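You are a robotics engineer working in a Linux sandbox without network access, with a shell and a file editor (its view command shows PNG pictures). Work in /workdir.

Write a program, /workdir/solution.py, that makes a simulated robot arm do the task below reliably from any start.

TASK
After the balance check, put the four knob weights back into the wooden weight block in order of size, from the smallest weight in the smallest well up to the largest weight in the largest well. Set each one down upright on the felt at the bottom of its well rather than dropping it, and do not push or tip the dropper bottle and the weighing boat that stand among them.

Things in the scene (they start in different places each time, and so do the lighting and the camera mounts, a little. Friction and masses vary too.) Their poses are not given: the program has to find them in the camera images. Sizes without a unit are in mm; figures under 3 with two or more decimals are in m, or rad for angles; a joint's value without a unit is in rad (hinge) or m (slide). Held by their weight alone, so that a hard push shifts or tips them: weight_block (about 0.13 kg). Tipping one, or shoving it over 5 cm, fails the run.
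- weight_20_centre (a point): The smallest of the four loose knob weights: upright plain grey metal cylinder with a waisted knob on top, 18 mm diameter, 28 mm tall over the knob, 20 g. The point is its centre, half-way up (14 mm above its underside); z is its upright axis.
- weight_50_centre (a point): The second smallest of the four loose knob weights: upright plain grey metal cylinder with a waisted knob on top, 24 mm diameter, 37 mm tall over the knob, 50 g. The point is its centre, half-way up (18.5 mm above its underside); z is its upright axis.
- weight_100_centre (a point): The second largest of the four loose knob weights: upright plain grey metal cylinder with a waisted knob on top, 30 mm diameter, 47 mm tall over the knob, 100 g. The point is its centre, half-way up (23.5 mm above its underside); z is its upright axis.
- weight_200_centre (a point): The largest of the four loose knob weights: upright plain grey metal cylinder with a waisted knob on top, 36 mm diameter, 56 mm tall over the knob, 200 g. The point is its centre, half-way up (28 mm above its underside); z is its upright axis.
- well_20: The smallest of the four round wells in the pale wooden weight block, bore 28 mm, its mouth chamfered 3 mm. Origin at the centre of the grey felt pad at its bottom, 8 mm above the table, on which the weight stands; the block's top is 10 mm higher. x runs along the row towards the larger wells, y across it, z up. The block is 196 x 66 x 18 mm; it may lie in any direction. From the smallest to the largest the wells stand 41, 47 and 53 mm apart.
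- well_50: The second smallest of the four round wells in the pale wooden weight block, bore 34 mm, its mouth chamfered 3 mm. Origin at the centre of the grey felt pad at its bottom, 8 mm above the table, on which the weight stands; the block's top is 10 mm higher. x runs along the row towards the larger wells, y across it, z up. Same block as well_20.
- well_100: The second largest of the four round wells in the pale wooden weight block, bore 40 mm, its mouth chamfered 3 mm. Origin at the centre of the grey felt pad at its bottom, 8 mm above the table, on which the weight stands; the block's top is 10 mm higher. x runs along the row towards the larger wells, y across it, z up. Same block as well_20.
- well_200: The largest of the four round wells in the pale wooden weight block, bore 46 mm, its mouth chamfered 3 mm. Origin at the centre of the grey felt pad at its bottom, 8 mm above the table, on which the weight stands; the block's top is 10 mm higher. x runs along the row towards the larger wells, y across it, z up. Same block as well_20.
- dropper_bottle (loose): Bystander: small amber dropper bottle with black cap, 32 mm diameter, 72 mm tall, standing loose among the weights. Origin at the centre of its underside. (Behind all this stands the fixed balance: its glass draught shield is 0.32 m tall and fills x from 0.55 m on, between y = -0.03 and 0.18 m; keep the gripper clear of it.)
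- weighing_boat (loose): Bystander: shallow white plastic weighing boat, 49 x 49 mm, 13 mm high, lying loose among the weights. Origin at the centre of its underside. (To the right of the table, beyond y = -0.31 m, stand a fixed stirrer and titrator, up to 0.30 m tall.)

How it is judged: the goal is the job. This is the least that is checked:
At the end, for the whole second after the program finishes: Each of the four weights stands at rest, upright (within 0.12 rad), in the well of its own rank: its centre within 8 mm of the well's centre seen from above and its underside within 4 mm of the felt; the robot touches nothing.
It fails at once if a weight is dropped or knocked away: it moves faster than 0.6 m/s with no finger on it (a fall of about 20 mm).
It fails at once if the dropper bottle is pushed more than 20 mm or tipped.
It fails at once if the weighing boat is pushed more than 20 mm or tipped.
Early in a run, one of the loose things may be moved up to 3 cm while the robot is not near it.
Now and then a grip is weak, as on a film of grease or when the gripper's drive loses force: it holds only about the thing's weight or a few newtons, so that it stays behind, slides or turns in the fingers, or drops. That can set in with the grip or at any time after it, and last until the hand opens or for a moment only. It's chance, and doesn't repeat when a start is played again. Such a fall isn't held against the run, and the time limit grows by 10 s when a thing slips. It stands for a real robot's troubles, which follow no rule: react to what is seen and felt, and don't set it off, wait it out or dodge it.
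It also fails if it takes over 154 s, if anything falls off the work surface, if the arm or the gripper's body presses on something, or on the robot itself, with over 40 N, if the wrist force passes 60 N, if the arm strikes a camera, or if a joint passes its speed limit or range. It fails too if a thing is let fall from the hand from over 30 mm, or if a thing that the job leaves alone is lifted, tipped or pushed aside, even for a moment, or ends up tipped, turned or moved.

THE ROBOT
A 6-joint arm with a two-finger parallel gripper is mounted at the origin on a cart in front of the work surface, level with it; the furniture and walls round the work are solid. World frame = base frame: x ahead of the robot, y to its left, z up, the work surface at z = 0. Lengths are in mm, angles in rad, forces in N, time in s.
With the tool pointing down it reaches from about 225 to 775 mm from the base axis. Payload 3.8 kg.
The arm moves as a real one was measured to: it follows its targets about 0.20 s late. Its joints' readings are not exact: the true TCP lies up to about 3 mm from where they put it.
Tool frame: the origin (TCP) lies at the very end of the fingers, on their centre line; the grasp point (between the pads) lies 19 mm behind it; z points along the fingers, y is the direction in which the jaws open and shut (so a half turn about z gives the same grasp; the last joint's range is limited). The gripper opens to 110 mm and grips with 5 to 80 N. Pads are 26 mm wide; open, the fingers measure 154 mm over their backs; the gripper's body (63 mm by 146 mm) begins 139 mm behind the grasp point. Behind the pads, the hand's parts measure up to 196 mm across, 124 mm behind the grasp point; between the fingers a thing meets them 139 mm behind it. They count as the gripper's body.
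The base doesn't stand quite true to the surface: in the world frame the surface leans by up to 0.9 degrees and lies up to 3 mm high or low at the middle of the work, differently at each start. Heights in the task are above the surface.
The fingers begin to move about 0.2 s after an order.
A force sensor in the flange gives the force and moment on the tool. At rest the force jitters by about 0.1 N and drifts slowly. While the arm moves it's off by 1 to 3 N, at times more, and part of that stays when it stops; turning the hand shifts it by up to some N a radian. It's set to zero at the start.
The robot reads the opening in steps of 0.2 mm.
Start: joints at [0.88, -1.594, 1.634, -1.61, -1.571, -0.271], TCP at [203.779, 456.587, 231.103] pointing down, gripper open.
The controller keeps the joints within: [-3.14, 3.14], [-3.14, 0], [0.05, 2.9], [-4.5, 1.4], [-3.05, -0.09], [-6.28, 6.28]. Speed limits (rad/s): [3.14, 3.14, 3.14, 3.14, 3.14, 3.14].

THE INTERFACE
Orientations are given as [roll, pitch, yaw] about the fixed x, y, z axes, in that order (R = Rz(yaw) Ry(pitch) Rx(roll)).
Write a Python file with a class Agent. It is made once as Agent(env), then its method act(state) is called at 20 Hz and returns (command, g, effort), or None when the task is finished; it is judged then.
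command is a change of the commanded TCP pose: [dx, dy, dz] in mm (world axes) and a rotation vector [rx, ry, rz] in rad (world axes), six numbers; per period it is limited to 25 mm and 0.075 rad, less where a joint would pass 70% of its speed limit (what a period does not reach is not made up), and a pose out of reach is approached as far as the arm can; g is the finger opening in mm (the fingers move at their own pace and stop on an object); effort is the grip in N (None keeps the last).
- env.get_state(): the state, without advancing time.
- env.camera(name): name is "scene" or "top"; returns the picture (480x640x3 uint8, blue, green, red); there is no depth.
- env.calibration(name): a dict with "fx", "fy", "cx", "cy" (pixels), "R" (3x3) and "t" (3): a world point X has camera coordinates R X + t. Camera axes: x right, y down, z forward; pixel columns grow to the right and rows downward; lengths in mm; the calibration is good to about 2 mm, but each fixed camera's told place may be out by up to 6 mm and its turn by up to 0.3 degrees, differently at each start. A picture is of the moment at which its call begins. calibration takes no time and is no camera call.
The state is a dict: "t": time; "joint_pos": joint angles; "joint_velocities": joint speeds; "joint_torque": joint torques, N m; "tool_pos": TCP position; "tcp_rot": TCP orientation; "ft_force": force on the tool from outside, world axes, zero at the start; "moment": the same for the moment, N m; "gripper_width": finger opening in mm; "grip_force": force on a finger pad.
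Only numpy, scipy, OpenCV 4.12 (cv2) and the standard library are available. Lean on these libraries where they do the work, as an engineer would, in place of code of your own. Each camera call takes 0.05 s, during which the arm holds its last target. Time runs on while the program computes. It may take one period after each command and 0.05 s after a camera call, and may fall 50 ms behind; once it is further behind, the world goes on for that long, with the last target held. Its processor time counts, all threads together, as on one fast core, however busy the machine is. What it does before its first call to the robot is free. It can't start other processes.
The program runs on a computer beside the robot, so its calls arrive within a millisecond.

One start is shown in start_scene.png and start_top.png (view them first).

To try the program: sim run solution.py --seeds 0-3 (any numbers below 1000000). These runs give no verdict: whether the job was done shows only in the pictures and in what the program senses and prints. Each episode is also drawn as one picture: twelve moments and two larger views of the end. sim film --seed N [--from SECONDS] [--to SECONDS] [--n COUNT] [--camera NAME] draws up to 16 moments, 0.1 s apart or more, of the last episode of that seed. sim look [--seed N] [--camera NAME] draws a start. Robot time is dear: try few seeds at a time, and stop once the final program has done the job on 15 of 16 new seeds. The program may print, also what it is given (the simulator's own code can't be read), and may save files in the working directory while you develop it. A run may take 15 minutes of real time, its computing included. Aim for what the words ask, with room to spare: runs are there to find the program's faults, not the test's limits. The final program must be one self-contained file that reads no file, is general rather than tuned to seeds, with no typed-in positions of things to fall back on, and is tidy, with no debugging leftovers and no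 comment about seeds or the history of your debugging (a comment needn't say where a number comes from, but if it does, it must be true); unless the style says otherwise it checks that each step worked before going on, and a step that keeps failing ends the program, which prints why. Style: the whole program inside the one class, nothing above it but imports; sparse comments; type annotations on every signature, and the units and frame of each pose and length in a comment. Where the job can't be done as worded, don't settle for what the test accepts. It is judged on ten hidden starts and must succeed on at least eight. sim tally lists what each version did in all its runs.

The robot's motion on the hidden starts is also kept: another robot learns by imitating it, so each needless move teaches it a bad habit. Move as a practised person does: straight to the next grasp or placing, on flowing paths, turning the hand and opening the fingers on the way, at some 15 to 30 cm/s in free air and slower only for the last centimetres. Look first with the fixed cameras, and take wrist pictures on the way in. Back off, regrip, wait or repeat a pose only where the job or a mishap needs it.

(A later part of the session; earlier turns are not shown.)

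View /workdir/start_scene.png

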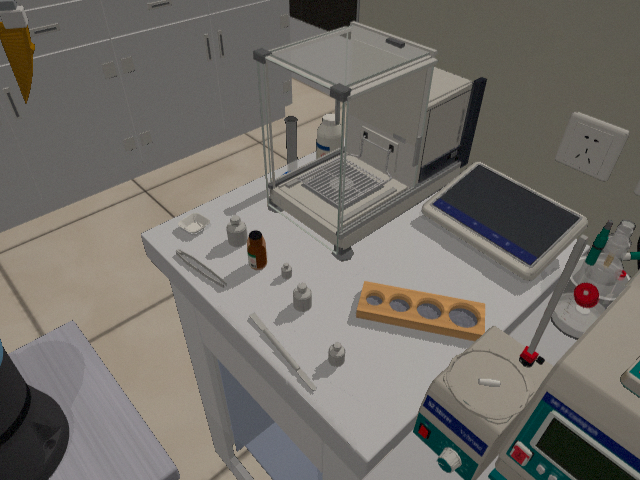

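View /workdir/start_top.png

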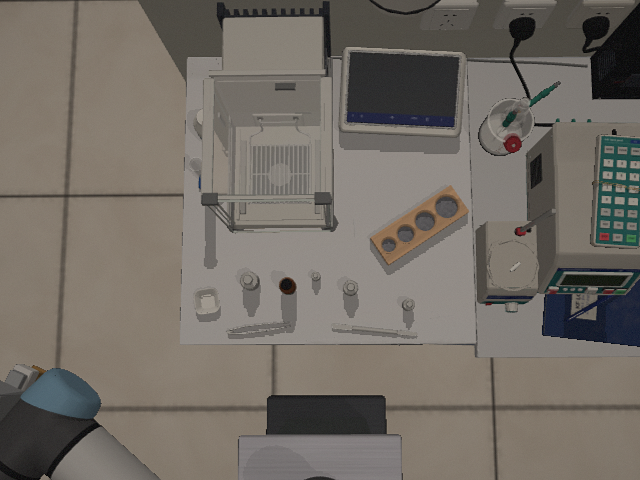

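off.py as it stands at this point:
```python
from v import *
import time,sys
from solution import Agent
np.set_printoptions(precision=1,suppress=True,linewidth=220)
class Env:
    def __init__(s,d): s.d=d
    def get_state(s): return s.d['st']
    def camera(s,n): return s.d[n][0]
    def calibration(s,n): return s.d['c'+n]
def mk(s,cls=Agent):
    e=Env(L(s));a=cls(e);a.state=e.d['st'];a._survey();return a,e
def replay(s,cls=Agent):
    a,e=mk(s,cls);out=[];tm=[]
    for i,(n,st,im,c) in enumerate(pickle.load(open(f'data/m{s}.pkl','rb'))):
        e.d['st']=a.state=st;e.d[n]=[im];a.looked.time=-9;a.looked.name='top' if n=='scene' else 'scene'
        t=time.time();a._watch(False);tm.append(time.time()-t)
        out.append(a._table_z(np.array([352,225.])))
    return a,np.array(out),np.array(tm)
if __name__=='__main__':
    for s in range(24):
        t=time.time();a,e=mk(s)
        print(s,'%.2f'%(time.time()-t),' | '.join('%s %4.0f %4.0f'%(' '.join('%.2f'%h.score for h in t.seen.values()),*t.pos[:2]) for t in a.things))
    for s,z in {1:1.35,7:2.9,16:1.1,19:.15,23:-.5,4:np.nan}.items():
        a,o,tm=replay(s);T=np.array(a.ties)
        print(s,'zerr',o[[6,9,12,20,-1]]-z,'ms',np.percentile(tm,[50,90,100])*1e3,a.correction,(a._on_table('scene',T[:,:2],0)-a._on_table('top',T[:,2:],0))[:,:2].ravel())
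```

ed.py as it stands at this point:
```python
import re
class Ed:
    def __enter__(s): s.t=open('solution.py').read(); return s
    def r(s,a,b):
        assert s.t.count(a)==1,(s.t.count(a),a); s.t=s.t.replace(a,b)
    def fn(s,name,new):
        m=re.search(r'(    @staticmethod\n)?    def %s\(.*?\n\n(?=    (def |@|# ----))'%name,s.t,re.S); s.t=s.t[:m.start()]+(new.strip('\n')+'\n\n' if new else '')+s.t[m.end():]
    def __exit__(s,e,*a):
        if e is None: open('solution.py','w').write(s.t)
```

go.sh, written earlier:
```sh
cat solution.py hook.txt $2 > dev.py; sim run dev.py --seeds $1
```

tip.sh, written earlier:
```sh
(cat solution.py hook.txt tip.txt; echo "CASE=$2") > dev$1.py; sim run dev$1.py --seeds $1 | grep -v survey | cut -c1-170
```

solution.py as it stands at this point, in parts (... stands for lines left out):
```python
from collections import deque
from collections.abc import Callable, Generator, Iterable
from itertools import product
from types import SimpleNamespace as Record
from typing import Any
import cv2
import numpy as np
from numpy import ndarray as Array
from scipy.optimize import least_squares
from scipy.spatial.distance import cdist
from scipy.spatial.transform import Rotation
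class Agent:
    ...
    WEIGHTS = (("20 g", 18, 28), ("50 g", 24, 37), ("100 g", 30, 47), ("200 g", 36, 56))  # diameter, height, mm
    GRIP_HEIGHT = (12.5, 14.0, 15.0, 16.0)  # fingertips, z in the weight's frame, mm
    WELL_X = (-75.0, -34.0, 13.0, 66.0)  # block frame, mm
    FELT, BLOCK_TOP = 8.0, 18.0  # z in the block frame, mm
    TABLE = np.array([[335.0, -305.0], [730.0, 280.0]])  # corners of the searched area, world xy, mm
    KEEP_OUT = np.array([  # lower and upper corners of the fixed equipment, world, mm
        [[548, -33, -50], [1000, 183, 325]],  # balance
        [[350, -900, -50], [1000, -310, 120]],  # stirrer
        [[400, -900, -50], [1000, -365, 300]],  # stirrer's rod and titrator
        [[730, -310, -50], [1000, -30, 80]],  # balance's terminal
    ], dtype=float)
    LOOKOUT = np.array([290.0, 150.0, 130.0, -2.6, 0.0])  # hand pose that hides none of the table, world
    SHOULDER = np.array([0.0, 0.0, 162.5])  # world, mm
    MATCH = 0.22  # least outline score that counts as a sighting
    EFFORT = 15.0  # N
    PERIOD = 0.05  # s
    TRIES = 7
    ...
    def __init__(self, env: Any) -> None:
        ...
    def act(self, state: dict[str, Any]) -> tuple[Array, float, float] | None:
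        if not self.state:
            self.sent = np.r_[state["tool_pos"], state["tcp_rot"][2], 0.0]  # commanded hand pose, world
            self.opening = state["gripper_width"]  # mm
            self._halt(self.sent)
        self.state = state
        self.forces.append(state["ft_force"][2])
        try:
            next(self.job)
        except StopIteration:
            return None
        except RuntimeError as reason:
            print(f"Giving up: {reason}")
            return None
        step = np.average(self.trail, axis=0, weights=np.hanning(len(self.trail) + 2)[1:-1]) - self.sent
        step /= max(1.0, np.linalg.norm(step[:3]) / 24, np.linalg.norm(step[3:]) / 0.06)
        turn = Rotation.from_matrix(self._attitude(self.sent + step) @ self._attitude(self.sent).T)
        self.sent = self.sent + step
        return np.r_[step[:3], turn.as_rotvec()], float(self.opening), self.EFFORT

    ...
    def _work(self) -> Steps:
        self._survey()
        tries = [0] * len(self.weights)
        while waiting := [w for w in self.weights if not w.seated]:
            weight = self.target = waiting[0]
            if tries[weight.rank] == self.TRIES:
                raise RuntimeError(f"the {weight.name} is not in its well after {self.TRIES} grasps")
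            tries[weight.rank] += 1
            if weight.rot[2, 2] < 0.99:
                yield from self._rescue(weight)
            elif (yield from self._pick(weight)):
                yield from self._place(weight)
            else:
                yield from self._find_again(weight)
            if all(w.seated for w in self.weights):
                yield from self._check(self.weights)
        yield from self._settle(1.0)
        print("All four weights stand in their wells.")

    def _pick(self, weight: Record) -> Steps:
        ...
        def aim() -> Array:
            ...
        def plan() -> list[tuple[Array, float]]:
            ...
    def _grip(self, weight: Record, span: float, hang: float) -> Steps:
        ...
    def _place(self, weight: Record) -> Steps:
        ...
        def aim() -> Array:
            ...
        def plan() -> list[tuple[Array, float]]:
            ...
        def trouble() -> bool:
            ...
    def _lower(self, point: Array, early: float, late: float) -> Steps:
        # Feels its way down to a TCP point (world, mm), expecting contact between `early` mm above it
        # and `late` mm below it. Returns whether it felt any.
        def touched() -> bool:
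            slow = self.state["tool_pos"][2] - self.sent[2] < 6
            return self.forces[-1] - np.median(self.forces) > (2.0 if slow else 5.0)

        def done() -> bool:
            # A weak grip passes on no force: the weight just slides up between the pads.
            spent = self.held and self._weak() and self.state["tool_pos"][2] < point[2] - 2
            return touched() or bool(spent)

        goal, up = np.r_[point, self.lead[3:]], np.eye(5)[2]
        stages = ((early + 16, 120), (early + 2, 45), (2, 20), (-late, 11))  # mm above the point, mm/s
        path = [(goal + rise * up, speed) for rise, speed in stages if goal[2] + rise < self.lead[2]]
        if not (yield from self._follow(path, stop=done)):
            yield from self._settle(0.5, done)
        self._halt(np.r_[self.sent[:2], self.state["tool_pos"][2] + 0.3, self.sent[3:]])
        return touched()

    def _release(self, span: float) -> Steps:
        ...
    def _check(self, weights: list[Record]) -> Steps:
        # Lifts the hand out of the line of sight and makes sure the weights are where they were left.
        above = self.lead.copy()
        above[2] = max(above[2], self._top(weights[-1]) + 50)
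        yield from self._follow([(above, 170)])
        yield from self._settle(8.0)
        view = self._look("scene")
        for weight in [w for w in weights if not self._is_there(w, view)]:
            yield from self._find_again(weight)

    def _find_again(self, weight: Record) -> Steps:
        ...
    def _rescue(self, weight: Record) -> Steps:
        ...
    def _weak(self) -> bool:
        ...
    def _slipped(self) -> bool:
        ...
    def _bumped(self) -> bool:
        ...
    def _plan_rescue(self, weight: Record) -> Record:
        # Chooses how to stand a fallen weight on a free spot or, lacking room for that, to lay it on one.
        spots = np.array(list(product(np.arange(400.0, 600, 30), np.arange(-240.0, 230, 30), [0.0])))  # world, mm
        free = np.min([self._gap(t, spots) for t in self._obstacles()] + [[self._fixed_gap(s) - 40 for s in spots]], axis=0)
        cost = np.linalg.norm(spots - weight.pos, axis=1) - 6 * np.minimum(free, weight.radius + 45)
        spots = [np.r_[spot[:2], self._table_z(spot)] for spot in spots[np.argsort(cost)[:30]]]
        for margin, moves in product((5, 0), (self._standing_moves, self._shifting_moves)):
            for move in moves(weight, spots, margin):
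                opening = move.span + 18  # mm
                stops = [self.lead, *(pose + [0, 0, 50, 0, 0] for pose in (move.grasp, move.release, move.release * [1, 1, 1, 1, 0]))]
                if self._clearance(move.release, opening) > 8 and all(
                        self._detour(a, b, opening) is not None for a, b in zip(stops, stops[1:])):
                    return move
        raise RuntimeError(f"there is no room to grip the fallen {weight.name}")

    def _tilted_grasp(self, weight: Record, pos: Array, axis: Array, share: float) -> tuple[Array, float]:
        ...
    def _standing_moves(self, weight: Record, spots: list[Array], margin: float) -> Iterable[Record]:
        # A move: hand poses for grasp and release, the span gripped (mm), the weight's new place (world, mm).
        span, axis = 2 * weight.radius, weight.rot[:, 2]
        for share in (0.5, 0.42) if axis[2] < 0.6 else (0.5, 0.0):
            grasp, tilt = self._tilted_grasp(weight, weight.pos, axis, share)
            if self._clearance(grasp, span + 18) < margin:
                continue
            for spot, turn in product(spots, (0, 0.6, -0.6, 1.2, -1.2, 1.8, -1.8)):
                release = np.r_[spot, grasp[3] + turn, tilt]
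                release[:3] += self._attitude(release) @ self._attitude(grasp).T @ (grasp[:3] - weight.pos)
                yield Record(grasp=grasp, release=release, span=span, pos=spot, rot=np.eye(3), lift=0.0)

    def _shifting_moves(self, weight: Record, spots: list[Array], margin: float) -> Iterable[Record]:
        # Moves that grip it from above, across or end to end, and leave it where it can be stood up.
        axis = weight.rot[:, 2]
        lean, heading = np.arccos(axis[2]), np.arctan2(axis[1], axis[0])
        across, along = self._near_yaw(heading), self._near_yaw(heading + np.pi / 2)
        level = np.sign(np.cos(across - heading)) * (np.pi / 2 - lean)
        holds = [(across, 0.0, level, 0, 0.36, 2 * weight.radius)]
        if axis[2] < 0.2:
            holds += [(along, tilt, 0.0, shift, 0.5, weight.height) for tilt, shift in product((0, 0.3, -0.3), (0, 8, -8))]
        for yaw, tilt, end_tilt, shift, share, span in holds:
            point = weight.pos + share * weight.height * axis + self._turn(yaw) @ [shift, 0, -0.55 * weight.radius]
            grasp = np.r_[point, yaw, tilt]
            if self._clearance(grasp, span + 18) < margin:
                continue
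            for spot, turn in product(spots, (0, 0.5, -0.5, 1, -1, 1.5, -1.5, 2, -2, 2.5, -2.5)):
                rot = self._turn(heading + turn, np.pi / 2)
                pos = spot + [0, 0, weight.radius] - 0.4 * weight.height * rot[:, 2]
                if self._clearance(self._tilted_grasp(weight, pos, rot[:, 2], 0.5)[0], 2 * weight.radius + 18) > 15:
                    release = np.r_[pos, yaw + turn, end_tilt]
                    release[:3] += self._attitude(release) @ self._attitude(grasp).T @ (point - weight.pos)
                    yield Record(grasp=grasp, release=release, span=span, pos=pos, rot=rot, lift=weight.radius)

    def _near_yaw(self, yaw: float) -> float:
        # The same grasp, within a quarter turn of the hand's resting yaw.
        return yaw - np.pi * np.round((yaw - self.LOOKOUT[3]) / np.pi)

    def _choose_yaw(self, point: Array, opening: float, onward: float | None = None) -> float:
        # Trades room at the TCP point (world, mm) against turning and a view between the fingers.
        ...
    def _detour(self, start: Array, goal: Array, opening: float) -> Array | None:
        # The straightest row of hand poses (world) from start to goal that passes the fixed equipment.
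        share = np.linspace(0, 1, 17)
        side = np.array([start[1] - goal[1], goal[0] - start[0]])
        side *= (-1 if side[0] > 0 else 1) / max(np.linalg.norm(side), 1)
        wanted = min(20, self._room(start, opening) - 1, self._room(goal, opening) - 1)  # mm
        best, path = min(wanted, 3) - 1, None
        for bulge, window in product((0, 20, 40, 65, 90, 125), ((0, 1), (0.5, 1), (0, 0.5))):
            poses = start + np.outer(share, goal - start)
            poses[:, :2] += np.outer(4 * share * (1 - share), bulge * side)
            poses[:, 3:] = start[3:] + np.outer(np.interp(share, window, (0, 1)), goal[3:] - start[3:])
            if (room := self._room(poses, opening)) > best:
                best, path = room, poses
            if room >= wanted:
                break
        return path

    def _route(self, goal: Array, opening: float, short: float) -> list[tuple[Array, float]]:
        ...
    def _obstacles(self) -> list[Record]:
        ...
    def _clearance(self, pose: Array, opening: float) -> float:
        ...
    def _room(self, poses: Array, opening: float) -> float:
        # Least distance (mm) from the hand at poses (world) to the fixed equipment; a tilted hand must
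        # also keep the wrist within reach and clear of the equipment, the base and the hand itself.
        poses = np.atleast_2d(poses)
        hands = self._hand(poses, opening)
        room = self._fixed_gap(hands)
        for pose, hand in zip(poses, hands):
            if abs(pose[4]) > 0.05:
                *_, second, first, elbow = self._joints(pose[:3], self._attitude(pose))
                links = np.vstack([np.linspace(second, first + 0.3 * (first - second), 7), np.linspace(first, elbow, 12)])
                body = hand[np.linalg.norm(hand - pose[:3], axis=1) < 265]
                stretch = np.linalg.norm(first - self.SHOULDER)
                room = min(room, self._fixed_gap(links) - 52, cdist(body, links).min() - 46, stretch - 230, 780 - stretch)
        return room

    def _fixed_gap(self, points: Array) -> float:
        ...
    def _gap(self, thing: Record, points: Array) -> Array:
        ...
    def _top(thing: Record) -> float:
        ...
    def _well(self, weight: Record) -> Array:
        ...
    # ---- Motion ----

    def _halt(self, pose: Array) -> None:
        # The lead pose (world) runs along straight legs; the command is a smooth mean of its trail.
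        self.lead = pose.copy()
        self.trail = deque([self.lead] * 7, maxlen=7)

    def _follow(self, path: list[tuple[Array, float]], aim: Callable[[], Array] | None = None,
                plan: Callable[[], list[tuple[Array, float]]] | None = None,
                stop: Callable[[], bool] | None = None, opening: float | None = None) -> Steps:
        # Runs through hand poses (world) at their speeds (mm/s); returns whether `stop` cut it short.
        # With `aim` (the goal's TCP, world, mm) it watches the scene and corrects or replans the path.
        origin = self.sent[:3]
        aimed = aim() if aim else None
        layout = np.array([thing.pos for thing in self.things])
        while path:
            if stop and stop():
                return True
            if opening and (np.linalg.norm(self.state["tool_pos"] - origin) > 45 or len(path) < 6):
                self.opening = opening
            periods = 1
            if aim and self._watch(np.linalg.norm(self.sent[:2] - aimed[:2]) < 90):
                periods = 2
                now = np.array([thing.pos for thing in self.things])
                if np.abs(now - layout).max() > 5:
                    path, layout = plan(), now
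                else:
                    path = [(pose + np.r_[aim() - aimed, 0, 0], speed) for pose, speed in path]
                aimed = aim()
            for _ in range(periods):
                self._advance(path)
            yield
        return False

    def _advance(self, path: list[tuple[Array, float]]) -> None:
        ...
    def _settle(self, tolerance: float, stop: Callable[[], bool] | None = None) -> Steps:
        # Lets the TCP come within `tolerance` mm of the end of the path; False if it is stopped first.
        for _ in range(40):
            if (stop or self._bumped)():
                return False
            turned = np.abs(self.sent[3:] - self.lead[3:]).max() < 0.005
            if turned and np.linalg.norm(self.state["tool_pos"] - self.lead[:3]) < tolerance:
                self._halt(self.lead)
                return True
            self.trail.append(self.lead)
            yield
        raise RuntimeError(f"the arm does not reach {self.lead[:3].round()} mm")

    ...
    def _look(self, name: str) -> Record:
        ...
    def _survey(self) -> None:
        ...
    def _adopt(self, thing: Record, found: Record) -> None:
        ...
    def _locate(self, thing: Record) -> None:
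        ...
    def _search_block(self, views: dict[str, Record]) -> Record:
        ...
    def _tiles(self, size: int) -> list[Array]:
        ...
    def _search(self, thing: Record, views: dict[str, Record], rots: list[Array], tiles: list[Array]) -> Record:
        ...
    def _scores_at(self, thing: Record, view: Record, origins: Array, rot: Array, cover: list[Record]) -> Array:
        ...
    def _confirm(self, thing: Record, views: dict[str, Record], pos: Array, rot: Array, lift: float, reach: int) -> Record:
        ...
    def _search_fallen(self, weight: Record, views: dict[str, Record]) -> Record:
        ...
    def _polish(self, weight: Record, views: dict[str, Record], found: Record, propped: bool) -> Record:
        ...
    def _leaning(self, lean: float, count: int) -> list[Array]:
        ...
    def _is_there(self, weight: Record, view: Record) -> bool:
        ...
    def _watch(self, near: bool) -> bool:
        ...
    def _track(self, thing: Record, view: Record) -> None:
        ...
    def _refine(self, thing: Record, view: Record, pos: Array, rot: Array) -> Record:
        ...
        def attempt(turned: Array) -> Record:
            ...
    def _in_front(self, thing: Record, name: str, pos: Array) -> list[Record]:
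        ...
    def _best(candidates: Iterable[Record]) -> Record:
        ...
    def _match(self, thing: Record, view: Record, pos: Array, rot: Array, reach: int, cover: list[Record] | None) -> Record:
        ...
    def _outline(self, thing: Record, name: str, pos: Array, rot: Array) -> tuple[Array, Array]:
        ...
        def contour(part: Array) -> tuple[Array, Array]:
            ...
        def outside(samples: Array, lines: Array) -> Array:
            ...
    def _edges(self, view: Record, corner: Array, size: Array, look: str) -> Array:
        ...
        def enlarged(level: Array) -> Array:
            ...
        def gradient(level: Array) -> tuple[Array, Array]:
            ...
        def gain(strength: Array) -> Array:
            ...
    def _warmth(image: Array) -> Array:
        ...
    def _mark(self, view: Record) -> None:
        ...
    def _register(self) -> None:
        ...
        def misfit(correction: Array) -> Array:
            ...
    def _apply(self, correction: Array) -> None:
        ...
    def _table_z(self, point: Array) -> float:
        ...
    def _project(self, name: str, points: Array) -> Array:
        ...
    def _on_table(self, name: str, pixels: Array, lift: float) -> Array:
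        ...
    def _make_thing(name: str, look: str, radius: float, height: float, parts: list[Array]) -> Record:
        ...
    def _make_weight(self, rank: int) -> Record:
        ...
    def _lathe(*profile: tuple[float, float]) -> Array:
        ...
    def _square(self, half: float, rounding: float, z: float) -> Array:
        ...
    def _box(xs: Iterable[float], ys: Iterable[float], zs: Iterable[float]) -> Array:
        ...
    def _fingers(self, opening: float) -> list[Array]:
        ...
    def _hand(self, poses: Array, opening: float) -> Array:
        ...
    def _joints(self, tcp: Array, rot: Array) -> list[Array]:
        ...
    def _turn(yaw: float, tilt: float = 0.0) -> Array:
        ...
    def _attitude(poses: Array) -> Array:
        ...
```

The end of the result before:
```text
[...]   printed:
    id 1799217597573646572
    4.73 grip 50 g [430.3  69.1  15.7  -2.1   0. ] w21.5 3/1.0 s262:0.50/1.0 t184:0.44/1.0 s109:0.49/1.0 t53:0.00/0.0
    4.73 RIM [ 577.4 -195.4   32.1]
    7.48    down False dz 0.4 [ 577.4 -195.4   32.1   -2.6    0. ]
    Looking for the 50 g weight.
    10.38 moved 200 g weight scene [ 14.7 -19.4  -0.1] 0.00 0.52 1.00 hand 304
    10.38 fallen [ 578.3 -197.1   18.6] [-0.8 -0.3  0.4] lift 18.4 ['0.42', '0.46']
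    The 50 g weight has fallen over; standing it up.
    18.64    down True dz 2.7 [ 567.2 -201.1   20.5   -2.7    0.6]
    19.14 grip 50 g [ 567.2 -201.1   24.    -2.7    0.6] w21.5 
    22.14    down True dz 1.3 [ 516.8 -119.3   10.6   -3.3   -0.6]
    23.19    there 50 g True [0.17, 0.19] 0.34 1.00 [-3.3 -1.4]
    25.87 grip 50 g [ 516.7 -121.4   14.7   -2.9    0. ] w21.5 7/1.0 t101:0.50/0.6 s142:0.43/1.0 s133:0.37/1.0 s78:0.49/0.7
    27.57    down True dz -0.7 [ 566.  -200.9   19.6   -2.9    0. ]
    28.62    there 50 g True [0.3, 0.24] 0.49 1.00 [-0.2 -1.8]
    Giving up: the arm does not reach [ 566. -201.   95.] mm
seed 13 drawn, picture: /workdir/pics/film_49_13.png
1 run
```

```bash
cd /workdir; python3 - <<'E'
from off import *
from scipy.spatial.distance import cdist
import glob
a,e=mk(3)
Lg=np.array(pickle.load(open(glob.glob('data/r*884061.pkl')[0],'rb'))[0])
for r in Lg[-34::2]:
    p=r[4:9];J=a._joints(p[:3],a._attitude(p));print(r[0].round(2),r[1:4],p,r[9:12],round(a._room(p,50)),'stretch',round(np.linalg.norm(J[3]-a.SHOULDER)),J[1],J[2],J[3])
E
```

View /workdir/pics/film_48_3.png

```text
7.55 [374.7  48.4  23.1] [374.7  48.4  20.3  -2.    0.9] [ 0.3 -0.9  0.6] 25 stretch 255 [ 261.8 -198.3  226.9] [ 223.8 -129.5  288.3] [ 107.1 -193.9  288.3]
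7.65 [374.9  48.3  22.1] [374.7  48.4  22.9  -2.    0.9] [ 1.3 -1.5  3. ] 26 stretch 256 [ 261.8 -198.3  229.5] [ 223.8 -129.5  290.8] [ 107.1 -193.9  290.8]
7.75 [374.9  48.4  22. ] [374.7  48.4  22.9  -2.    0.9] [ 1.7 -0.3  1.3] 26 stretch 256 [ 261.8 -198.3  229.5] [ 223.8 -129.5  290.8] [ 107.1 -193.9  290.8]
7.85 [374.8  48.4  22.4] [374.7  48.4  22.9  -2.    0.9] [-0.1 -0.7  0.6] 26 stretch 256 [ 261.8 -198.3  229.5] [ 223.8 -129.5  290.8] [ 107.1 -193.9  290.8]
7.95 [374.8  48.4  22.7] [374.7  48.4  22.9  -2.    0.9] [-0.2 -0.8  0.6] 26 stretch 256 [ 261.8 -198.3  229.5] [ 223.8 -129.5  290.8] [ 107.1 -193.9  290.8]
8.05 [374.7  48.4  22.8] [374.7  48.4  22.9  -2.    0.9] [-0.  -0.7  0.6] 26 stretch 256 [ 261.8 -198.3  229.5] [ 223.8 -129.5  290.8] [ 107.1 -193.9  290.8]
8.15 [374.7  48.4  22.9] [374.7  48.4  22.9  -2.    0.9] [-0.  -0.7  0.4] 26 stretch 256 [ 261.8 -198.3  229.5] [ 223.8 -129.5  290.8] [ 107.1 -193.9  290.8]
8.25 [374.7  48.4  22.9] [374.7  48.4  22.9  -2.    0.9] [ 0.  -0.6  0.3] 26 stretch 256 [ 261.8 -198.3  229.5] [ 223.8 -129.5  290.8] [ 107.1 -193.9  290.8]
8.35 [374.7  48.4  22.9] [374.7  48.4  23.2  -2.    0.9] [ 0.  -0.7  0.3] 26 stretch 256 [ 261.8 -198.3  229.8] [ 223.8 -129.5  291.2] [ 107.1 -193.9  291.2]
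8.45 [374.7  48.4  22.9] [373.1  47.7  27.   -2.    0.9] [-0.2 -0.7  0.3] 28 stretch 258 [ 260.2 -199.   233.5] [ 222.7 -130.2  295.2] [ 105.7 -194.   295.2]
8.55 [374.4  48.4  23.7] [363.4  43.4  34.5  -2.    0.9] [ 0.2 -0.7 -0.4] 29 stretch 259 [ 250.5 -203.3  241. ] [ 216.1 -134.5  304.5] [  96.8 -194.   304.5]
8.65 [372.   47.3  26.9] [343.1  34.8  41.1  -2.    0.9] [ 1.4  0.2 -0.1] 28 stretch 258 [ 230.2 -211.9  247.7] [ 202.3 -143.2  314.4] [  78.8 -193.5  314.4]
8.75 [363.5  43.2  32.3] [318.7  25.4  46.7  -2.    0.9] [ 1.4  0.3 -0.1] 27 stretch 257 [ 205.8 -221.3  253.3] [ 185.3 -153.3  323.3] [  57.7 -191.7  323.3]
8.85 [347.5  35.7  38. ] [293.7  17.7  53.3  -2.    0.9] [ 0.7 -0.2  0.1] 26 stretch 256 [ 180.8 -229.   259.9] [ 167.7 -162.1  332.6] [  36.9 -187.8  332.6]
8.95 [326.4  26.9  43.6] [269.   13.6  61.8  -2.    0.9] [ 1.  -0.6  0.3] 26 stretch 256 [ 156.1 -233.   268.4] [ 149.8 -167.5  343.3] [  17.1 -180.1  343.3]
9.05 [302.8  19.1  50.1] [248.   15.6  72.1  -2.    0.9] [ 0.2 -0.2 -0.8] 25 stretch 255 [ 134.6 -229.   280.8] [ 134.2 -164.2  356.6] [   0.9 -165.   356.6]
9.15 [278.9  14.4  58.3] [236.7  21.1  80.2  -2.    0.9] [-0.  -1.9 -0.3] 22 stretch 252 [ 120.9 -214.1  298.3] [ 124.9 -147.4  372.3] [  -8.2 -139.6  372.3]
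```

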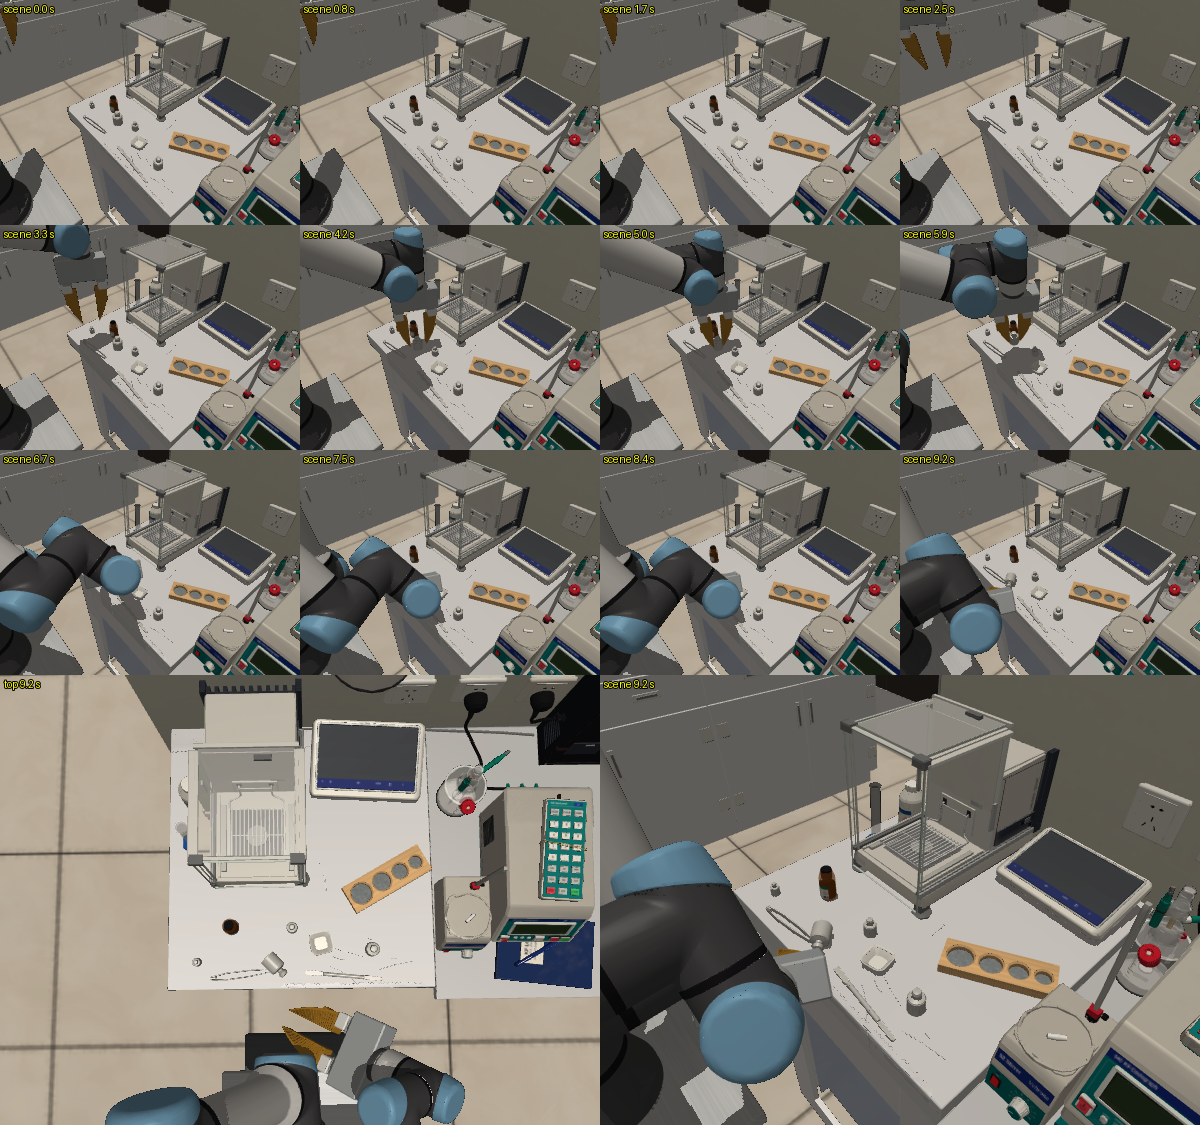

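```bash
cd /workdir; python3 - <<'E'
from ed import *
with Ed() as e:
    e.r("""        step /= max(1.0, np.linalg.norm(step[:3]) / 24, np.linalg.norm(step[3:]) / 0.06)
""","""        step /= max(1.0, np.linalg.norm(step[:3]) / 24, np.linalg.norm(step[3:]) / 0.06, self._joint_step(step) / 0.09)
""")
    e.r("""    def _follow(self""","""    def _joint_step(self, step: Array) -> float:
        # Roughly the largest turn of a joint (rad) for a step of the hand pose (world).
        old, new = (self._joints(pose[:3], self._attitude(pose)) for pose in (self.sent, self.sent + step))
        swing = np.linalg.norm((new[2] - new[3]) - (old[2] - old[3])) / 133.3
        return max(swing + np.linalg.norm(step[3:]), 1.2 * np.linalg.norm(new[3] - old[3]) / np.linalg.norm(old[3] - self.SHOULDER))

    def _follow(self""")
    e.r("""                room = min(room, self._fixed_gap(links) - 52, cdist(body, links).min() - 46, stretch - 230, 780 - stretch)
""","""                upper_arm = np.linspace(self.SHOULDER, elbow, 12) + 1.1 * (second - first)
                room = min(room, self._fixed_gap(links) - 52, cdist(body, links).min() - 46,
                           cdist(hand, upper_arm).min() - 85, cdist([second], upper_arm).min() - 130, stretch - 240, 780 - stretch)
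""")
    e.r("clear of the equipment, the base and the hand itself","clear of the equipment, and itself clear of the arm")
    e.r("""        for bulge, window in product((0, 20, 40, 65, 90, 125), ((0, 1), (0.5, 1), (0, 0.5))):
""","""        windows = ((0, 1), (0.5, 1), (0, 0.5))  # the part of the way on which the hand turns
        ways = product((0, 20, 40, 65, 90, 125), windows, windows[:1])
        if abs(goal[4] - start[4]) > 0.05:
            ways = product((0, 45, -45, 90), windows, (*windows, (0.87, 1), (0, 0.13)))
        for bulge, turning, tilting in ways:
""")
    e.r("""            poses[:, 3:] = start[3:] + np.outer(np.interp(share, window, (0, 1)), goal[3:] - start[3:])
""","""            poses[:, 3] = np.interp(share, turning, (start[3], goal[3]))
            poses[:, 4] = np.interp(share, tilting, (start[4], goal[4]))
""")
    e.r("""        above = self.lead.copy()
        above[2] = max(above[2], self._top(weights[-1]) + 50)
        yield from self._follow([(above, 170)])
""","""        top = self._top(weights[-1])  # world z, mm
        clear, above = (np.r_[self.lead[:2], max(self.lead[2], top + rise), self.lead[3:]] for rise in (25, 50))
        yield from self._follow([(clear, 170), (above * [1, 1, 1, 1, 0], 170)])
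""")
    e.r("""                stops = [self.lead, *(pose + [0, 0, 50, 0, 0] for pose in (move.grasp, move.release, move.release * [1, 1, 1, 1, 0]))]
                if self._clearance(move.release, opening) > 8 and all(
                        self._detour(a, b, opening) is not None for a, b in zip(stops, stops[1:])):
                    return move
""","""                way_out = np.linspace(move.release, move.release * [1, 1, 1, 1, 0], 6) + [0, 0, 60, 0, 0]
                if (self._clearance(move.release, opening) > 10 and self._room(way_out, opening) > 8
                        and self._detour(move.grasp, move.release, opening) is not None):
                    return move
""")
    assert e.t.count("if self._clearance(grasp, span + 18) < margin:")==2
    e.t=e.t.replace("if self._clearance(grasp, span + 18) < margin:","if not self._reachable(grasp, span + 18, margin):")
    e.r("""    def _near_yaw(""","""    def _reachable(self, pose: Array, opening: float, margin: float) -> bool:
        # Whether the hand can get to a pose (world) and has `margin` mm to spare there.
        return self._clearance(pose, opening) > margin and self._detour(self.lead, pose, max(opening, self.opening)) is not None

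    def _near_yaw(""")
    e.r("""        yield from self._settle(1.0)
        print("All""","""        print("All""")
    e.r("""        for _ in range(40):
            if (stop""","""        for tick in range(45):
            if tick == 25 and not stop:  # the controller has dropped part of a step
                self.sent = np.r_[self.state["tool_pos"], self.sent[3:]]
            if (stop""")
    e.r("""            yield from self._settle(0.5, done)""","""            yield from self._settle(0.8, done)""")
s=open('tip.txt').read()
s=s.replace("        for _ in range(10): yield\n","        for _ in range(6): yield\n        yield from s._follow([(s.lead+[0,0,60,0,0],170),((s.lead+[0,0,80,0,0])*[1,1,1,1,0],170)])\n")
open('tip.txt','w').write(s)
s=open('hook.txt').read()
s=s.replace("        if r is None or","        if r is None: s.P('drift',(st['tool_pos']-s.sent[:3])[:2])\n        if r is None or")
open('hook.txt','w').write(s)
E
sh tip.sh 3 "(3,'table',-2.0)" > a.txt & sh tip.sh 12 "(0,'table',-0.9)" > b.txt & sh tip.sh 11 "(1,'table',2.9)" >c.txt; wait; cat a.txt b.txt c.txt
```

```text
seed 3: ran (30.2 s, 4.65 s of it while the program computed)
  peaks (forces smoothed over 0.04 s; joint_speed as a share of its limit): {'wrist_N': 11.03, 'joint_speed': 0.41}
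  printed:
    id 1799217677919879130
    4.87 grip 200  [434.1  70.5  15.2  -2.    0. ] w34.0 1/1.0 s266:0.45/1.0 t189:0.51/1.0 s119:0.47/1.0 t69:0.00/0.0
    4.87 TIP 39.43036266280619 [380.   40.   13.4] [-0.3 -0.7  0.6]
    7.93    down True dz -4.5 [374.7  28.4  16.5  -2.    0.9]
    Looking for the 200 g weight.
    11.18 moved 20 g weight scene [-20.1   0.1  -0.1] 0.00 0.43 1.00 hand 174
    11.18 fallen [379.4  37.8  17.2] [-0.4 -0.9  0. ] lift 18.0 ['0.42', '0.44']
    The 200 g weight has fallen over; standing it up.
    17.28    down False dz 0.6 [371.5  22.1  11.8  -2.    0.8]
    17.78 grip 200  [371.5  22.1  12.6  -2.    0.8] w33.7 
    21.53    down True dz -1.7 [397.7  55.1  12.   -2.   -0.8]
    23.38    there 200  True [0.26, 0.23] 0.35 1.00 [-1.  -6.7]
    25.22 grip 200  [399.   53.3  15.1  -2.1   0. ] w34.0  s105:0.35/1.0 s78:0.36/1.0
    27.62    down True dz 0.0 [ 535.8 -153.2   21.8   -2.1    0. ]
    28.77    there 200  True [0.21, 0.22] 0.39 1.00 [-0.2  0.8]
    All four weights stand in their wells.
    28.77 drift [ 0.4 -0.2]
seed 3 drawn, picture: /workdir/pics/film_52_3.png
1 run
seed 12: ran (36.25 s, 4.9 s of it while the program computed)
  peaks (forces smoothed over 0.04 s; joint_speed as a share of its limit): {'wrist_N': 13.17, 'joint_speed': 0.28}
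  printed:
    id 1799217677973763878
    3.33 moved 50 g weight scene [20.   8.7 -0.1] 0.00 0.50 1.00 hand 122
    4.78 grip 20 g [466.1   9.1  13.   -2.7   0. ] w15.2 1/1.0 s324:0.44/1.0 t246:0.32/1.0 s167:0.45/1.0 t94:0.00/0.0
    4.78 TIP 29.766936043346924 [380.   40.    7.2] [ 0.5 -0.6  0.6]
    9.47    down True dz -1.6 [386.2  32.2  11.   -4.   -0.9]
    Looking for the 20 g weight.
    13.67 fallen [381.2  38.1   9.2] [ 0.6 -0.8  0. ] lift 9.1 ['0.41', '0.34']
    The 20 g weight has fallen over; standing it up.
    20.93    down False dz 0.6 [386.8  29.7   9.4  -4.   -0.8]
    21.43 grip 20 g [386.8  29.7  10.3  -4.   -0.8] w15.0 
    25.18    down True dz -1.6 [430.    0.2   6.8  -4.6   0.8]
    26.93    there 20 g True [0.31, 0.37] 0.54 1.00 [ 1.3 -3.6]
    31.55 grip 20 g [431.4  -3.5  13.3  -2.    0. ] w15.0 0.46/1.0 s62:0.46/1.0 s60:0.45/1.0 s58:0.41/1.0 s48:0.41/1.0
    33.85    down True dz -1.0 [ 508.6 -163.4   20.4   -2.1    0. ]
    34.85    there 20 g True [0.26, 0.21] 0.53 1.00 [-0.5  0.1]
    All four weights stand in their wells.
    34.85 drift [ 0.4 -0.2]
seed 12 drawn, picture: /workdir/pics/film_50_12.png
1 run
seed 11: ran (35.46 s, 5.86 s of it while the program computed)
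  peaks (forces smoothed over 0.04 s; joint_speed as a share of its limit): {'wrist_N': 9.81, 'joint_speed': 0.54}
  printed:
    id 1799217677896211963
    3.25 moved 20 g weight top [  7.  -20.2   0.1] 0.00 0.24 1.00 hand 273
    3.55 moved bottle scene [ 1.6  3.  -0. ] 0.00 0.53 0.86 hand 115
    4.85 grip 50 g [438.2  64.7  11.7  -2.    0. ] w21.5 0/1.0 s271:0.40/1.0 t193:0.38/1.0 s119:0.39/1.0 t58:0.00/0.0
    4.85 TIP 28.36642757068321 [520.  220.    6.7] [-0.8  0.2  0.6]
    9.30    down True dz -3.8 [509.2 222.7   9.1  -3.4   0.9]
    Looking for the 50 g weight.
    12.80 fallen [522.  216.7   9.1] [-1.   0.2  0. ] lift 11.9 ['0.35', '0.38']
    The 50 g weight has fallen over; standing it up.
    19.75    down False dz 0.6 [511.9 220.    6.3  -3.3   0.8]
    20.25 grip 50 g [511.9 220.    7.2  -3.3   0.8] w21.4 
    24.50    down True dz -2.4 [399.5 122.7   4.   -4.5  -0.8]
    26.30    there 50 g True [0.23, 0.25] 0.36 1.00 [-2.1  0.6]
    30.20 grip 50 g [397.6 120.8  11.3  -2.5   0. ] w21.5 0.38/1.0 s70:0.38/1.0 s66:0.38/1.0 s63:0.38/1.0 s60:0.38/1.0
    33.00    down True dz 0.8 [ 564.4 -173.1   19.1   -2.5    0. ]
    34.05    there 50 g True [0.19, 0.29] 0.46 1.00 [ 1.1 -1.2]
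    All four weights stand in their wells.
    34.05 drift [ 0.3 -0.2]
seed 11 drawn, picture: /workdir/pics/film_51_11.png
1 run
```

```bash
cd /workdir; python3 - <<'E'
s=open('tip.txt').read()
s='''    def _plan_rescue(s,w):
        s.nr=getattr(s,'nr',0)+1; m=super()._plan_rescue(w); s.P('plan',m.grasp,m.release,m.span); return m
    def _standing_moves(s,*a): return [] if s.nr==1 else super()._standing_moves(*a)
    def _shifting_moves(s,w,*a): return (m for m in super()._shifting_moves(w,*a) if w.rank!=1 or m.span==w.height)
'''+s
open('tip2.txt','w').write(s)
E
sed 's/tip.txt/tip2.txt/' tip.sh > tip2.sh
sh tip2.sh 6 "(2,'table',1.6)" > a.txt & sh tip2.sh 9 "(1,'table',-1.4)" > b.txt; wait; cat a.txt b.txt; sh go.sh 100-103 | cut -c1-150
```

```text
seed 6: ran (38.98 s, 5.73 s of it while the program computed)
  peaks (forces smoothed over 0.04 s; joint_speed as a share of its limit): {'wrist_N': 13.81, 'joint_speed': 0.32}
  printed:
    id 1799218268454464283
    3.17 moved 100 g weight top [-0.7 -3.  -0. ] 0.00 0.46 1.00 hand 307
    5.32 grip 100  [439.8 -76.2  17.1  -2.    0. ] w27.9 46/1.0 s229:0.48/1.0 t151:0.46/1.0 s86:0.48/1.0 s46:0.53/1.0
    5.32 TIP 56.993173643570344 [520.  220.   15.2] [-0.   0.8  0.6]
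    8.86    down True dz -3.4 [519.7 231.9  18.8  -1.5  -0.9]
    Looking for the 100 g weight.
    13.11 moved 20 g weight scene [-17.5  -9.1   0. ] 0.00 0.40 1.00 hand 178
    13.11 fallen [521.8 224.9  18.4] [0. 1. 0.] lift 15.1 ['0.42', '0.42']
    13.11 plan [521.2 241.8  10.2  -1.6   0. ] [490.9 208.4  10.1  -1.1  -0. ] 30.0
    The 100 g weight has fallen over; moving it into the open.
    20.09    down False dz 0.6 [521.2 241.8  10.2  -1.6   0. ]
    20.59 grip 100  [521.2 241.8  11.   -1.6   0. ] w27.7 
    22.79    down True dz 0.8 [490.9 208.4   8.4  -1.1  -0. ]
    23.84    there 100  True [0.19, 0.27] 0.50 1.00 [-0.2 -0.2]
    23.84 plan [492.  205.7  13.7  -1.1  -0.8] [400.4 -55.5  16.4  -1.7   0.8] 30.0
    The 100 g weight has fallen over; standing it up.
    26.34    down False dz 0.6 [492.  205.7  13.7  -1.1  -0.8]
    26.84 grip 100  [492.  205.7  14.6  -1.1  -0.8] w27.5 
    30.44    down True dz 0.6 [400.4 -55.5  14.7  -1.7   0.8]
    32.24    there 100  True [0.29, 0.32] 0.45 1.00 [0.6 4.1]
    33.97 grip 100  [400.6 -55.8  17.3  -1.7   0. ] w27.9  s96:0.50/1.0 s69:0.48/1.0
    36.47    down True dz -2.4 [ 597.5 -198.6   20.5   -2.2    0. ]
    37.57    there 100  True [0.19, 0.24] 0.39 1.00 [-0.1 -1.3]
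    All four weights stand in their wells.
    37.57 drift [ 0.4 -0.2]
seed 6 drawn, picture: /workdir/pics/film_54_6.png
1 run
seed 9: ran (38.9 s, 10.4 s of it while the program computed)
  peaks (forces smoothed over 0.04 s; joint_speed as a share of its limit): {'wrist_N': 31.0, 'joint_speed': 0.35}
  printed:
    id 1799218268454274132
    2.44 moved block top [-13.2  19.8   0. ] -0.00 0.75 1.00 hand 627
    4.59 grip 50 g [427.5  75.4  15.3  -2.    0. ] w21.5 0/1.0 s257:0.46/1.0 t178:0.41/1.0 s104:0.46/1.0 s49:0.48/1.0
    4.59 TIP 42.85839953569161 [380.  120.   10.9] [ 0.1 -0.8  0.6]
    8.31    down False dz -7.6 [381.9 109.   11.4  -1.4   0.9]
    Looking for the 50 g weight.
    12.21 fallen [385.  100.4  13.4] [-0.1  1.   0. ] lift 12.0 ['0.46', '0.34']
    12.21 plan [382.6 118.    6.8  -3.    0. ] [401.3  63.4   6.7  -3.5   0. ] 37
    The 50 g weight has fallen over; moving it into the open.
    17.35    down False dz 0.6 [382.6 118.    6.8  -3.    0. ]
    17.85 grip 50 g [382.6 118.    7.6  -3.    0. ] w35.2 
    20.00    down True dz 0.6 [401.3  63.4   5.   -3.5   0. ]
    21.00    there 50 g True [0.19, 0.35] 0.54 0.71 [6.7 8.4]
    21.00 plan [405.4  65.   10.5  -1.9  -0.8] [401.   62.6  12.4  -1.9   0.8] 24.0
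    The 50 g weight has fallen over; standing it up.
    25.18    down False dz 0.6 [405.4  65.   10.5  -1.9  -0.8]
    25.68 grip 50 g [405.4  65.   11.4  -1.9  -0.8] w19.8 
    28.73    down True dz 9.8 [401.   62.6  15.7  -1.9   0.8]
    30.48    there 50 g False [0.26, 0.25] 0.20 1.00 [3.6 8.6]
    Looking for the 50 g weight.
    31.79 fallen [ 516.3 -217.8   27.7] [ 0.5  0.8 -0.3] lift 26.6 ['0.33', '0.30']
    Giving up: there is no room to grip the fallen 50 g weight
    31.79 drift [ 5.5 -3.9]
seed 9 drawn, picture: /workdir/pics/film_53_9.png
1 run
seed 100: ran (28.21 s, 1.51 s of it while the program computed)
  peaks (forces smoothed over 0.04 s; joint_speed as a share of its limit): {'wrist_N': 11.27, 'joint_speed': 0.24}
  printed:
    id 1799218332987077510
    0.00 survey bloc 0.68 [ 599. -208.] bott 0.52 [ 413. -172.] 200  0.46 [445. -64.] 100  0.43 [474.  -4.] 50 g 0.40 [424. 213.] boat 0.51 [463. 134.
    2.53 moved 100 g weight scene [-18.9   8.4   0. ] 0.00 0.50 1.00 hand 320
    4.33 grip 20 g [438.4  71.5  13.1  -2.    0. ] w15.0 /1.0 t348:0.36/1.0 s264:0.42/1.0 t185:0.36/1.0 s108:0.42/1.0
    6.98    down True dz -0.4 [ 579.7 -132.1   17.3   -2.1    0. ]
    10.38 grip 50 g [423.1 217.6  14.3  -2.    0. ] w21.5 /1.0 s384:0.46/1.0 t339:0.39/1.0 s236:0.46/1.0 s117:0.33/0.3
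    13.88    down True dz -0.6 [ 589.8 -170.2   18.9   -1.7    0. ]
    16.83 grip 100  [455.    8.5  15.   -1.8   0. ] w27.7  t225:0.41/1.0 s227:0.51/1.0 t163:0.42/1.0 s75:0.51/0.8
    19.73    down True dz -0.6 [ 602.1 -215.3   19.7   -1.8    0. ]
    22.63 grip 200  [444.7 -59.1  15.9  -1.8   0. ] w33.9  t223:0.45/1.0 s226:0.53/1.0 s148:0.53/1.0 s67:0.52/0.9
    25.38    down True dz -1.2 [ 616.2 -266.1   20.3   -1.9    0. ]
    26.53    there 20 g True [0.26, 0.23] 0.45 1.00 [ 0.6 -1.3]
    26.53    there 50 g True [0.25, 0.29] 0.48 1.00 [-0.6  0. ]
    26.53    there 100  True [0.21, 0.25] 0.48 1.00 [-0.8  0.2]
    26.53    there 200  True [0.17, 0.23] 0.44 1.00 [-0.4 -0.3]
    All four weights stand in their wells.
    26.53 drift [ 0.3 -0.2]
seed 101: ran (26.42 s, 1.77 s of it while the program computed)
  peaks (forces smoothed over 0.04 s; joint_speed as a share of its limit): {'wrist_N': 14.48, 'joint_speed': 0.3}
  printed:
    id 1799218332953267266
    0.00 survey bloc 0.76 [ 603. -204.] bott 0.48 [435.  64.] 200  0.49 [435. -70.] 100  0.47 [463.  -1.] 50 g 0.42 [ 410. -166.] boat 0.42 [467. 141.
    4.09 grip 20 g [412.1 222.7   8.6  -1.9   0. ] w15.0 7/1.0 s308:0.41/1.0 t228:0.37/1.0 s150:0.38/1.0 t77:0.35/1.0
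    4.09 moved block scene [-23.9 -16.3   0.1] -0.00 0.73 1.00 hand 476
    7.94    down True dz -0.5 [ 620.  -286.6   19.9   -1.6    0. ]
    10.64 grip 50 g [ 410.  -169.2   14.8   -1.9    0. ] w21.4  t242:0.43/1.0 s238:0.52/1.0 s133:0.47/1.0 s46:0.52/0.8
    12.84    down True dz 1.2 [ 597.1 -252.5   22.6   -1.4    0. ]
    15.89 grip 100  [462.9  -3.7  14.1  -1.7   0. ] w27.7  t284:0.46/1.0 s284:0.47/1.0 t195:0.39/1.0 s90:0.53/0.7
    18.54    down True dz -0.6 [ 571.3 -213.1   22.5   -1.5    0. ]
    21.34 grip 200  [434.7 -73.2  15.8  -1.8   0. ] w34.0  t197:0.41/1.0 s202:0.44/1.0 s127:0.45/1.0 s57:0.47/0.9
    23.54    down True dz -0.5 [ 542.3 -168.8   23.4   -1.7    0. ]
    24.69    there 20 g True [0.29, 0.25] 0.42 1.00 [-1.9  1.9]
    24.69    there 50 g True [0.21, 0.26] 0.42 1.00 [-3.1  1.5]
    24.69    there 100  True [0.21, 0.28] 0.38 1.00 [-3.3  1.3]
    24.69    there 200  True [0.21, 0.21] 0.40 1.00 [-1.7  0.9]
    All four weights stand in their wells.
    24.69 drift [ 0.4 -0.2]
seed 102: ran (27.49 s, 1.74 s of it while the program computed)
  peaks (forces smoothed over 0.04 s; joint_speed as a share of its limit): {'wrist_N': 11.9, 'joint_speed': 0.24}
  printed:
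    id 1799218332931299760
    0.00 survey bloc 0.74 [ 572. -202.] bott 0.49 [442.  75.] 200  0.43 [470. 144.] 100  0.39 [474.  -5.] 50 g 0.40 [ 410. -172.] boat 0.59 [442. -76.
    4.16 grip 20 g [417.4 212.6  11.5  -2.    0. ] w15.2 6/1.0 s315:0.35/1.0 t236:0.27/1.0 s158:0.34/1.0 t86:0.28/1.0
    7.76    down True dz -3.5 [ 499.5 -225.6   13.6   -2.1    0. ]
    9.96 grip 50 g [ 409.6 -173.7   12.5   -2.2    0. ] w21.5  t105:0.00/0.0 s107:0.51/1.0 s46:0.52/0.9
    12.01    down True dz -1.2 [ 538.3 -213.5   17.9   -2.5    0. ]
    14.76 grip 100  [472.3  -6.4  14.   -2.7   0. ] w27.7  t218:0.39/1.0 s219:0.47/1.0 s128:0.48/1.0 s51:0.47/1.0
    17.41    down True dz -2.2 [ 583.2 -199.7   17.7   -2.8    0. ]
    20.96 grip 200  [469.  141.7  14.8  -2.7   0. ] w34.0 3/1.0 s363:0.42/0.8 t294:0.42/1.0 s183:0.42/0.8 s91:0.43/0.8
    24.66    down True dz -3.1 [ 633.8 -184.1   18.1   -2.8    0. ]
    25.81    there 20 g True [0.25, 0.29] 0.37 1.00 [-0.   1.7]
    25.81    there 50 g True [0.2, 0.3] 0.35 1.00 [-0.1 -0.1]
    25.81    there 100  True [0.18, 0.22] 0.30 0.92 [-0.8 -0.9]
    25.81    there 200  True [0.17, 0.26] 0.42 0.88 [-2.7 -1.7]
    All four weights stand in their wells.
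    25.81 drift [ 0.4 -0.2]
seed 103: ran (39.24 s, 9.24 s of it while the program computed)
  peaks (forces smoothed over 0.04 s; joint_speed as a share of its limit): {'wrist_N': 10.63, 'joint_speed': 0.36}
  printed:
    id 1799218332852824744
    0.00 survey bloc 0.76 [ 575. -210.] bott 0.49 [429. -78.] 200  0.46 [461. 144.] 100  0.44 [432.  79.] 50 g 0.42 [459.  -9.] boat 0.38 [419. 206.] 
    5.35 grip 20 g [ 402.4 -176.8   10.3   -2.1    0. ] w15.0 8/1.0 s302:0.41/1.0 t224:0.37/1.0 s147:0.45/1.0 s75:0.41/1.0
    5.35 moved 200 g weight top [16.1 20.1  0.1] 0.00 0.46 1.00 hand 350
    7.75    down True dz -0.4 [ 635.8 -162.9   17.1   -2.2    0. ]
    9.00 moved bottle scene [2.1 2.5 0. ] 0.00 0.47 1.00 hand 118
    10.45 grip 50 g [461.9  -8.5  12.7  -2.4   0. ] w21.5  t233:0.41/1.0 s231:0.49/1.0 s138:0.49/1.0 s49:0.51/1.0
    12.90    down True dz 0.1 [ 603.8 -188.7   19.    -2.4    0. ]
    16.10 grip 100  [434.2  79.2  13.3  -2.3   0. ] w27.7 4/1.0 s318:0.48/1.0 t232:0.44/1.0 s119:0.48/1.0 s44:0.44/1.0
    19.10    down True dz -0.6 [ 567.5 -218.5   19.4   -2.4    0. ]
    22.70 grip 200  [479.9 165.3  14.4  -3.    0. ] w33.9 5/1.0 s396:0.49/1.0 t313:0.45/1.0 s189:0.50/1.0 s86:0.46/0.9
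    26.40    down True dz -1.2 [ 526.6 -252.2   19.8   -2.1    0. ]
    27.55    there 20 g False [0.0, 0.05] 0.00 0.00 [-8.8 -5.3]
    27.55    there 50 g False [0.09, 0.11] 0.07 0.12 [-8.2 -7. ]
    27.55    there 100  True [0.28, 0.25] 0.54 0.57 [-1.3 -0.6]
    27.55    there 200  True [0.19, 0.22] 0.39 1.00 [-1.7 -1.2]
    Looking for the 20 g weight.
    30.07 fallen [ 634.7 -163.8    7.2] [0. 0. 1.] lift 7.6 ['0.42', '0.54']
    Looking for the 50 g weight.
    30.07 fallen [ 602.7 -189.2    7.4] [0. 0. 1.] lift 8.0 ['0.50', '0.56']
    All four weights stand in their wells.
    30.07 drift [ 3.9 -5.7]
seed 100 drawn, picture: /workdir/pics/film_58_100.png
seed 101 drawn, picture: /workdir/pics/film_58_101.png
seed 102 drawn, picture: /workdir/pics/film_58_102.png
seed 103 drawn, picture: /workdir/pics/film_58_103.png
4 run
```

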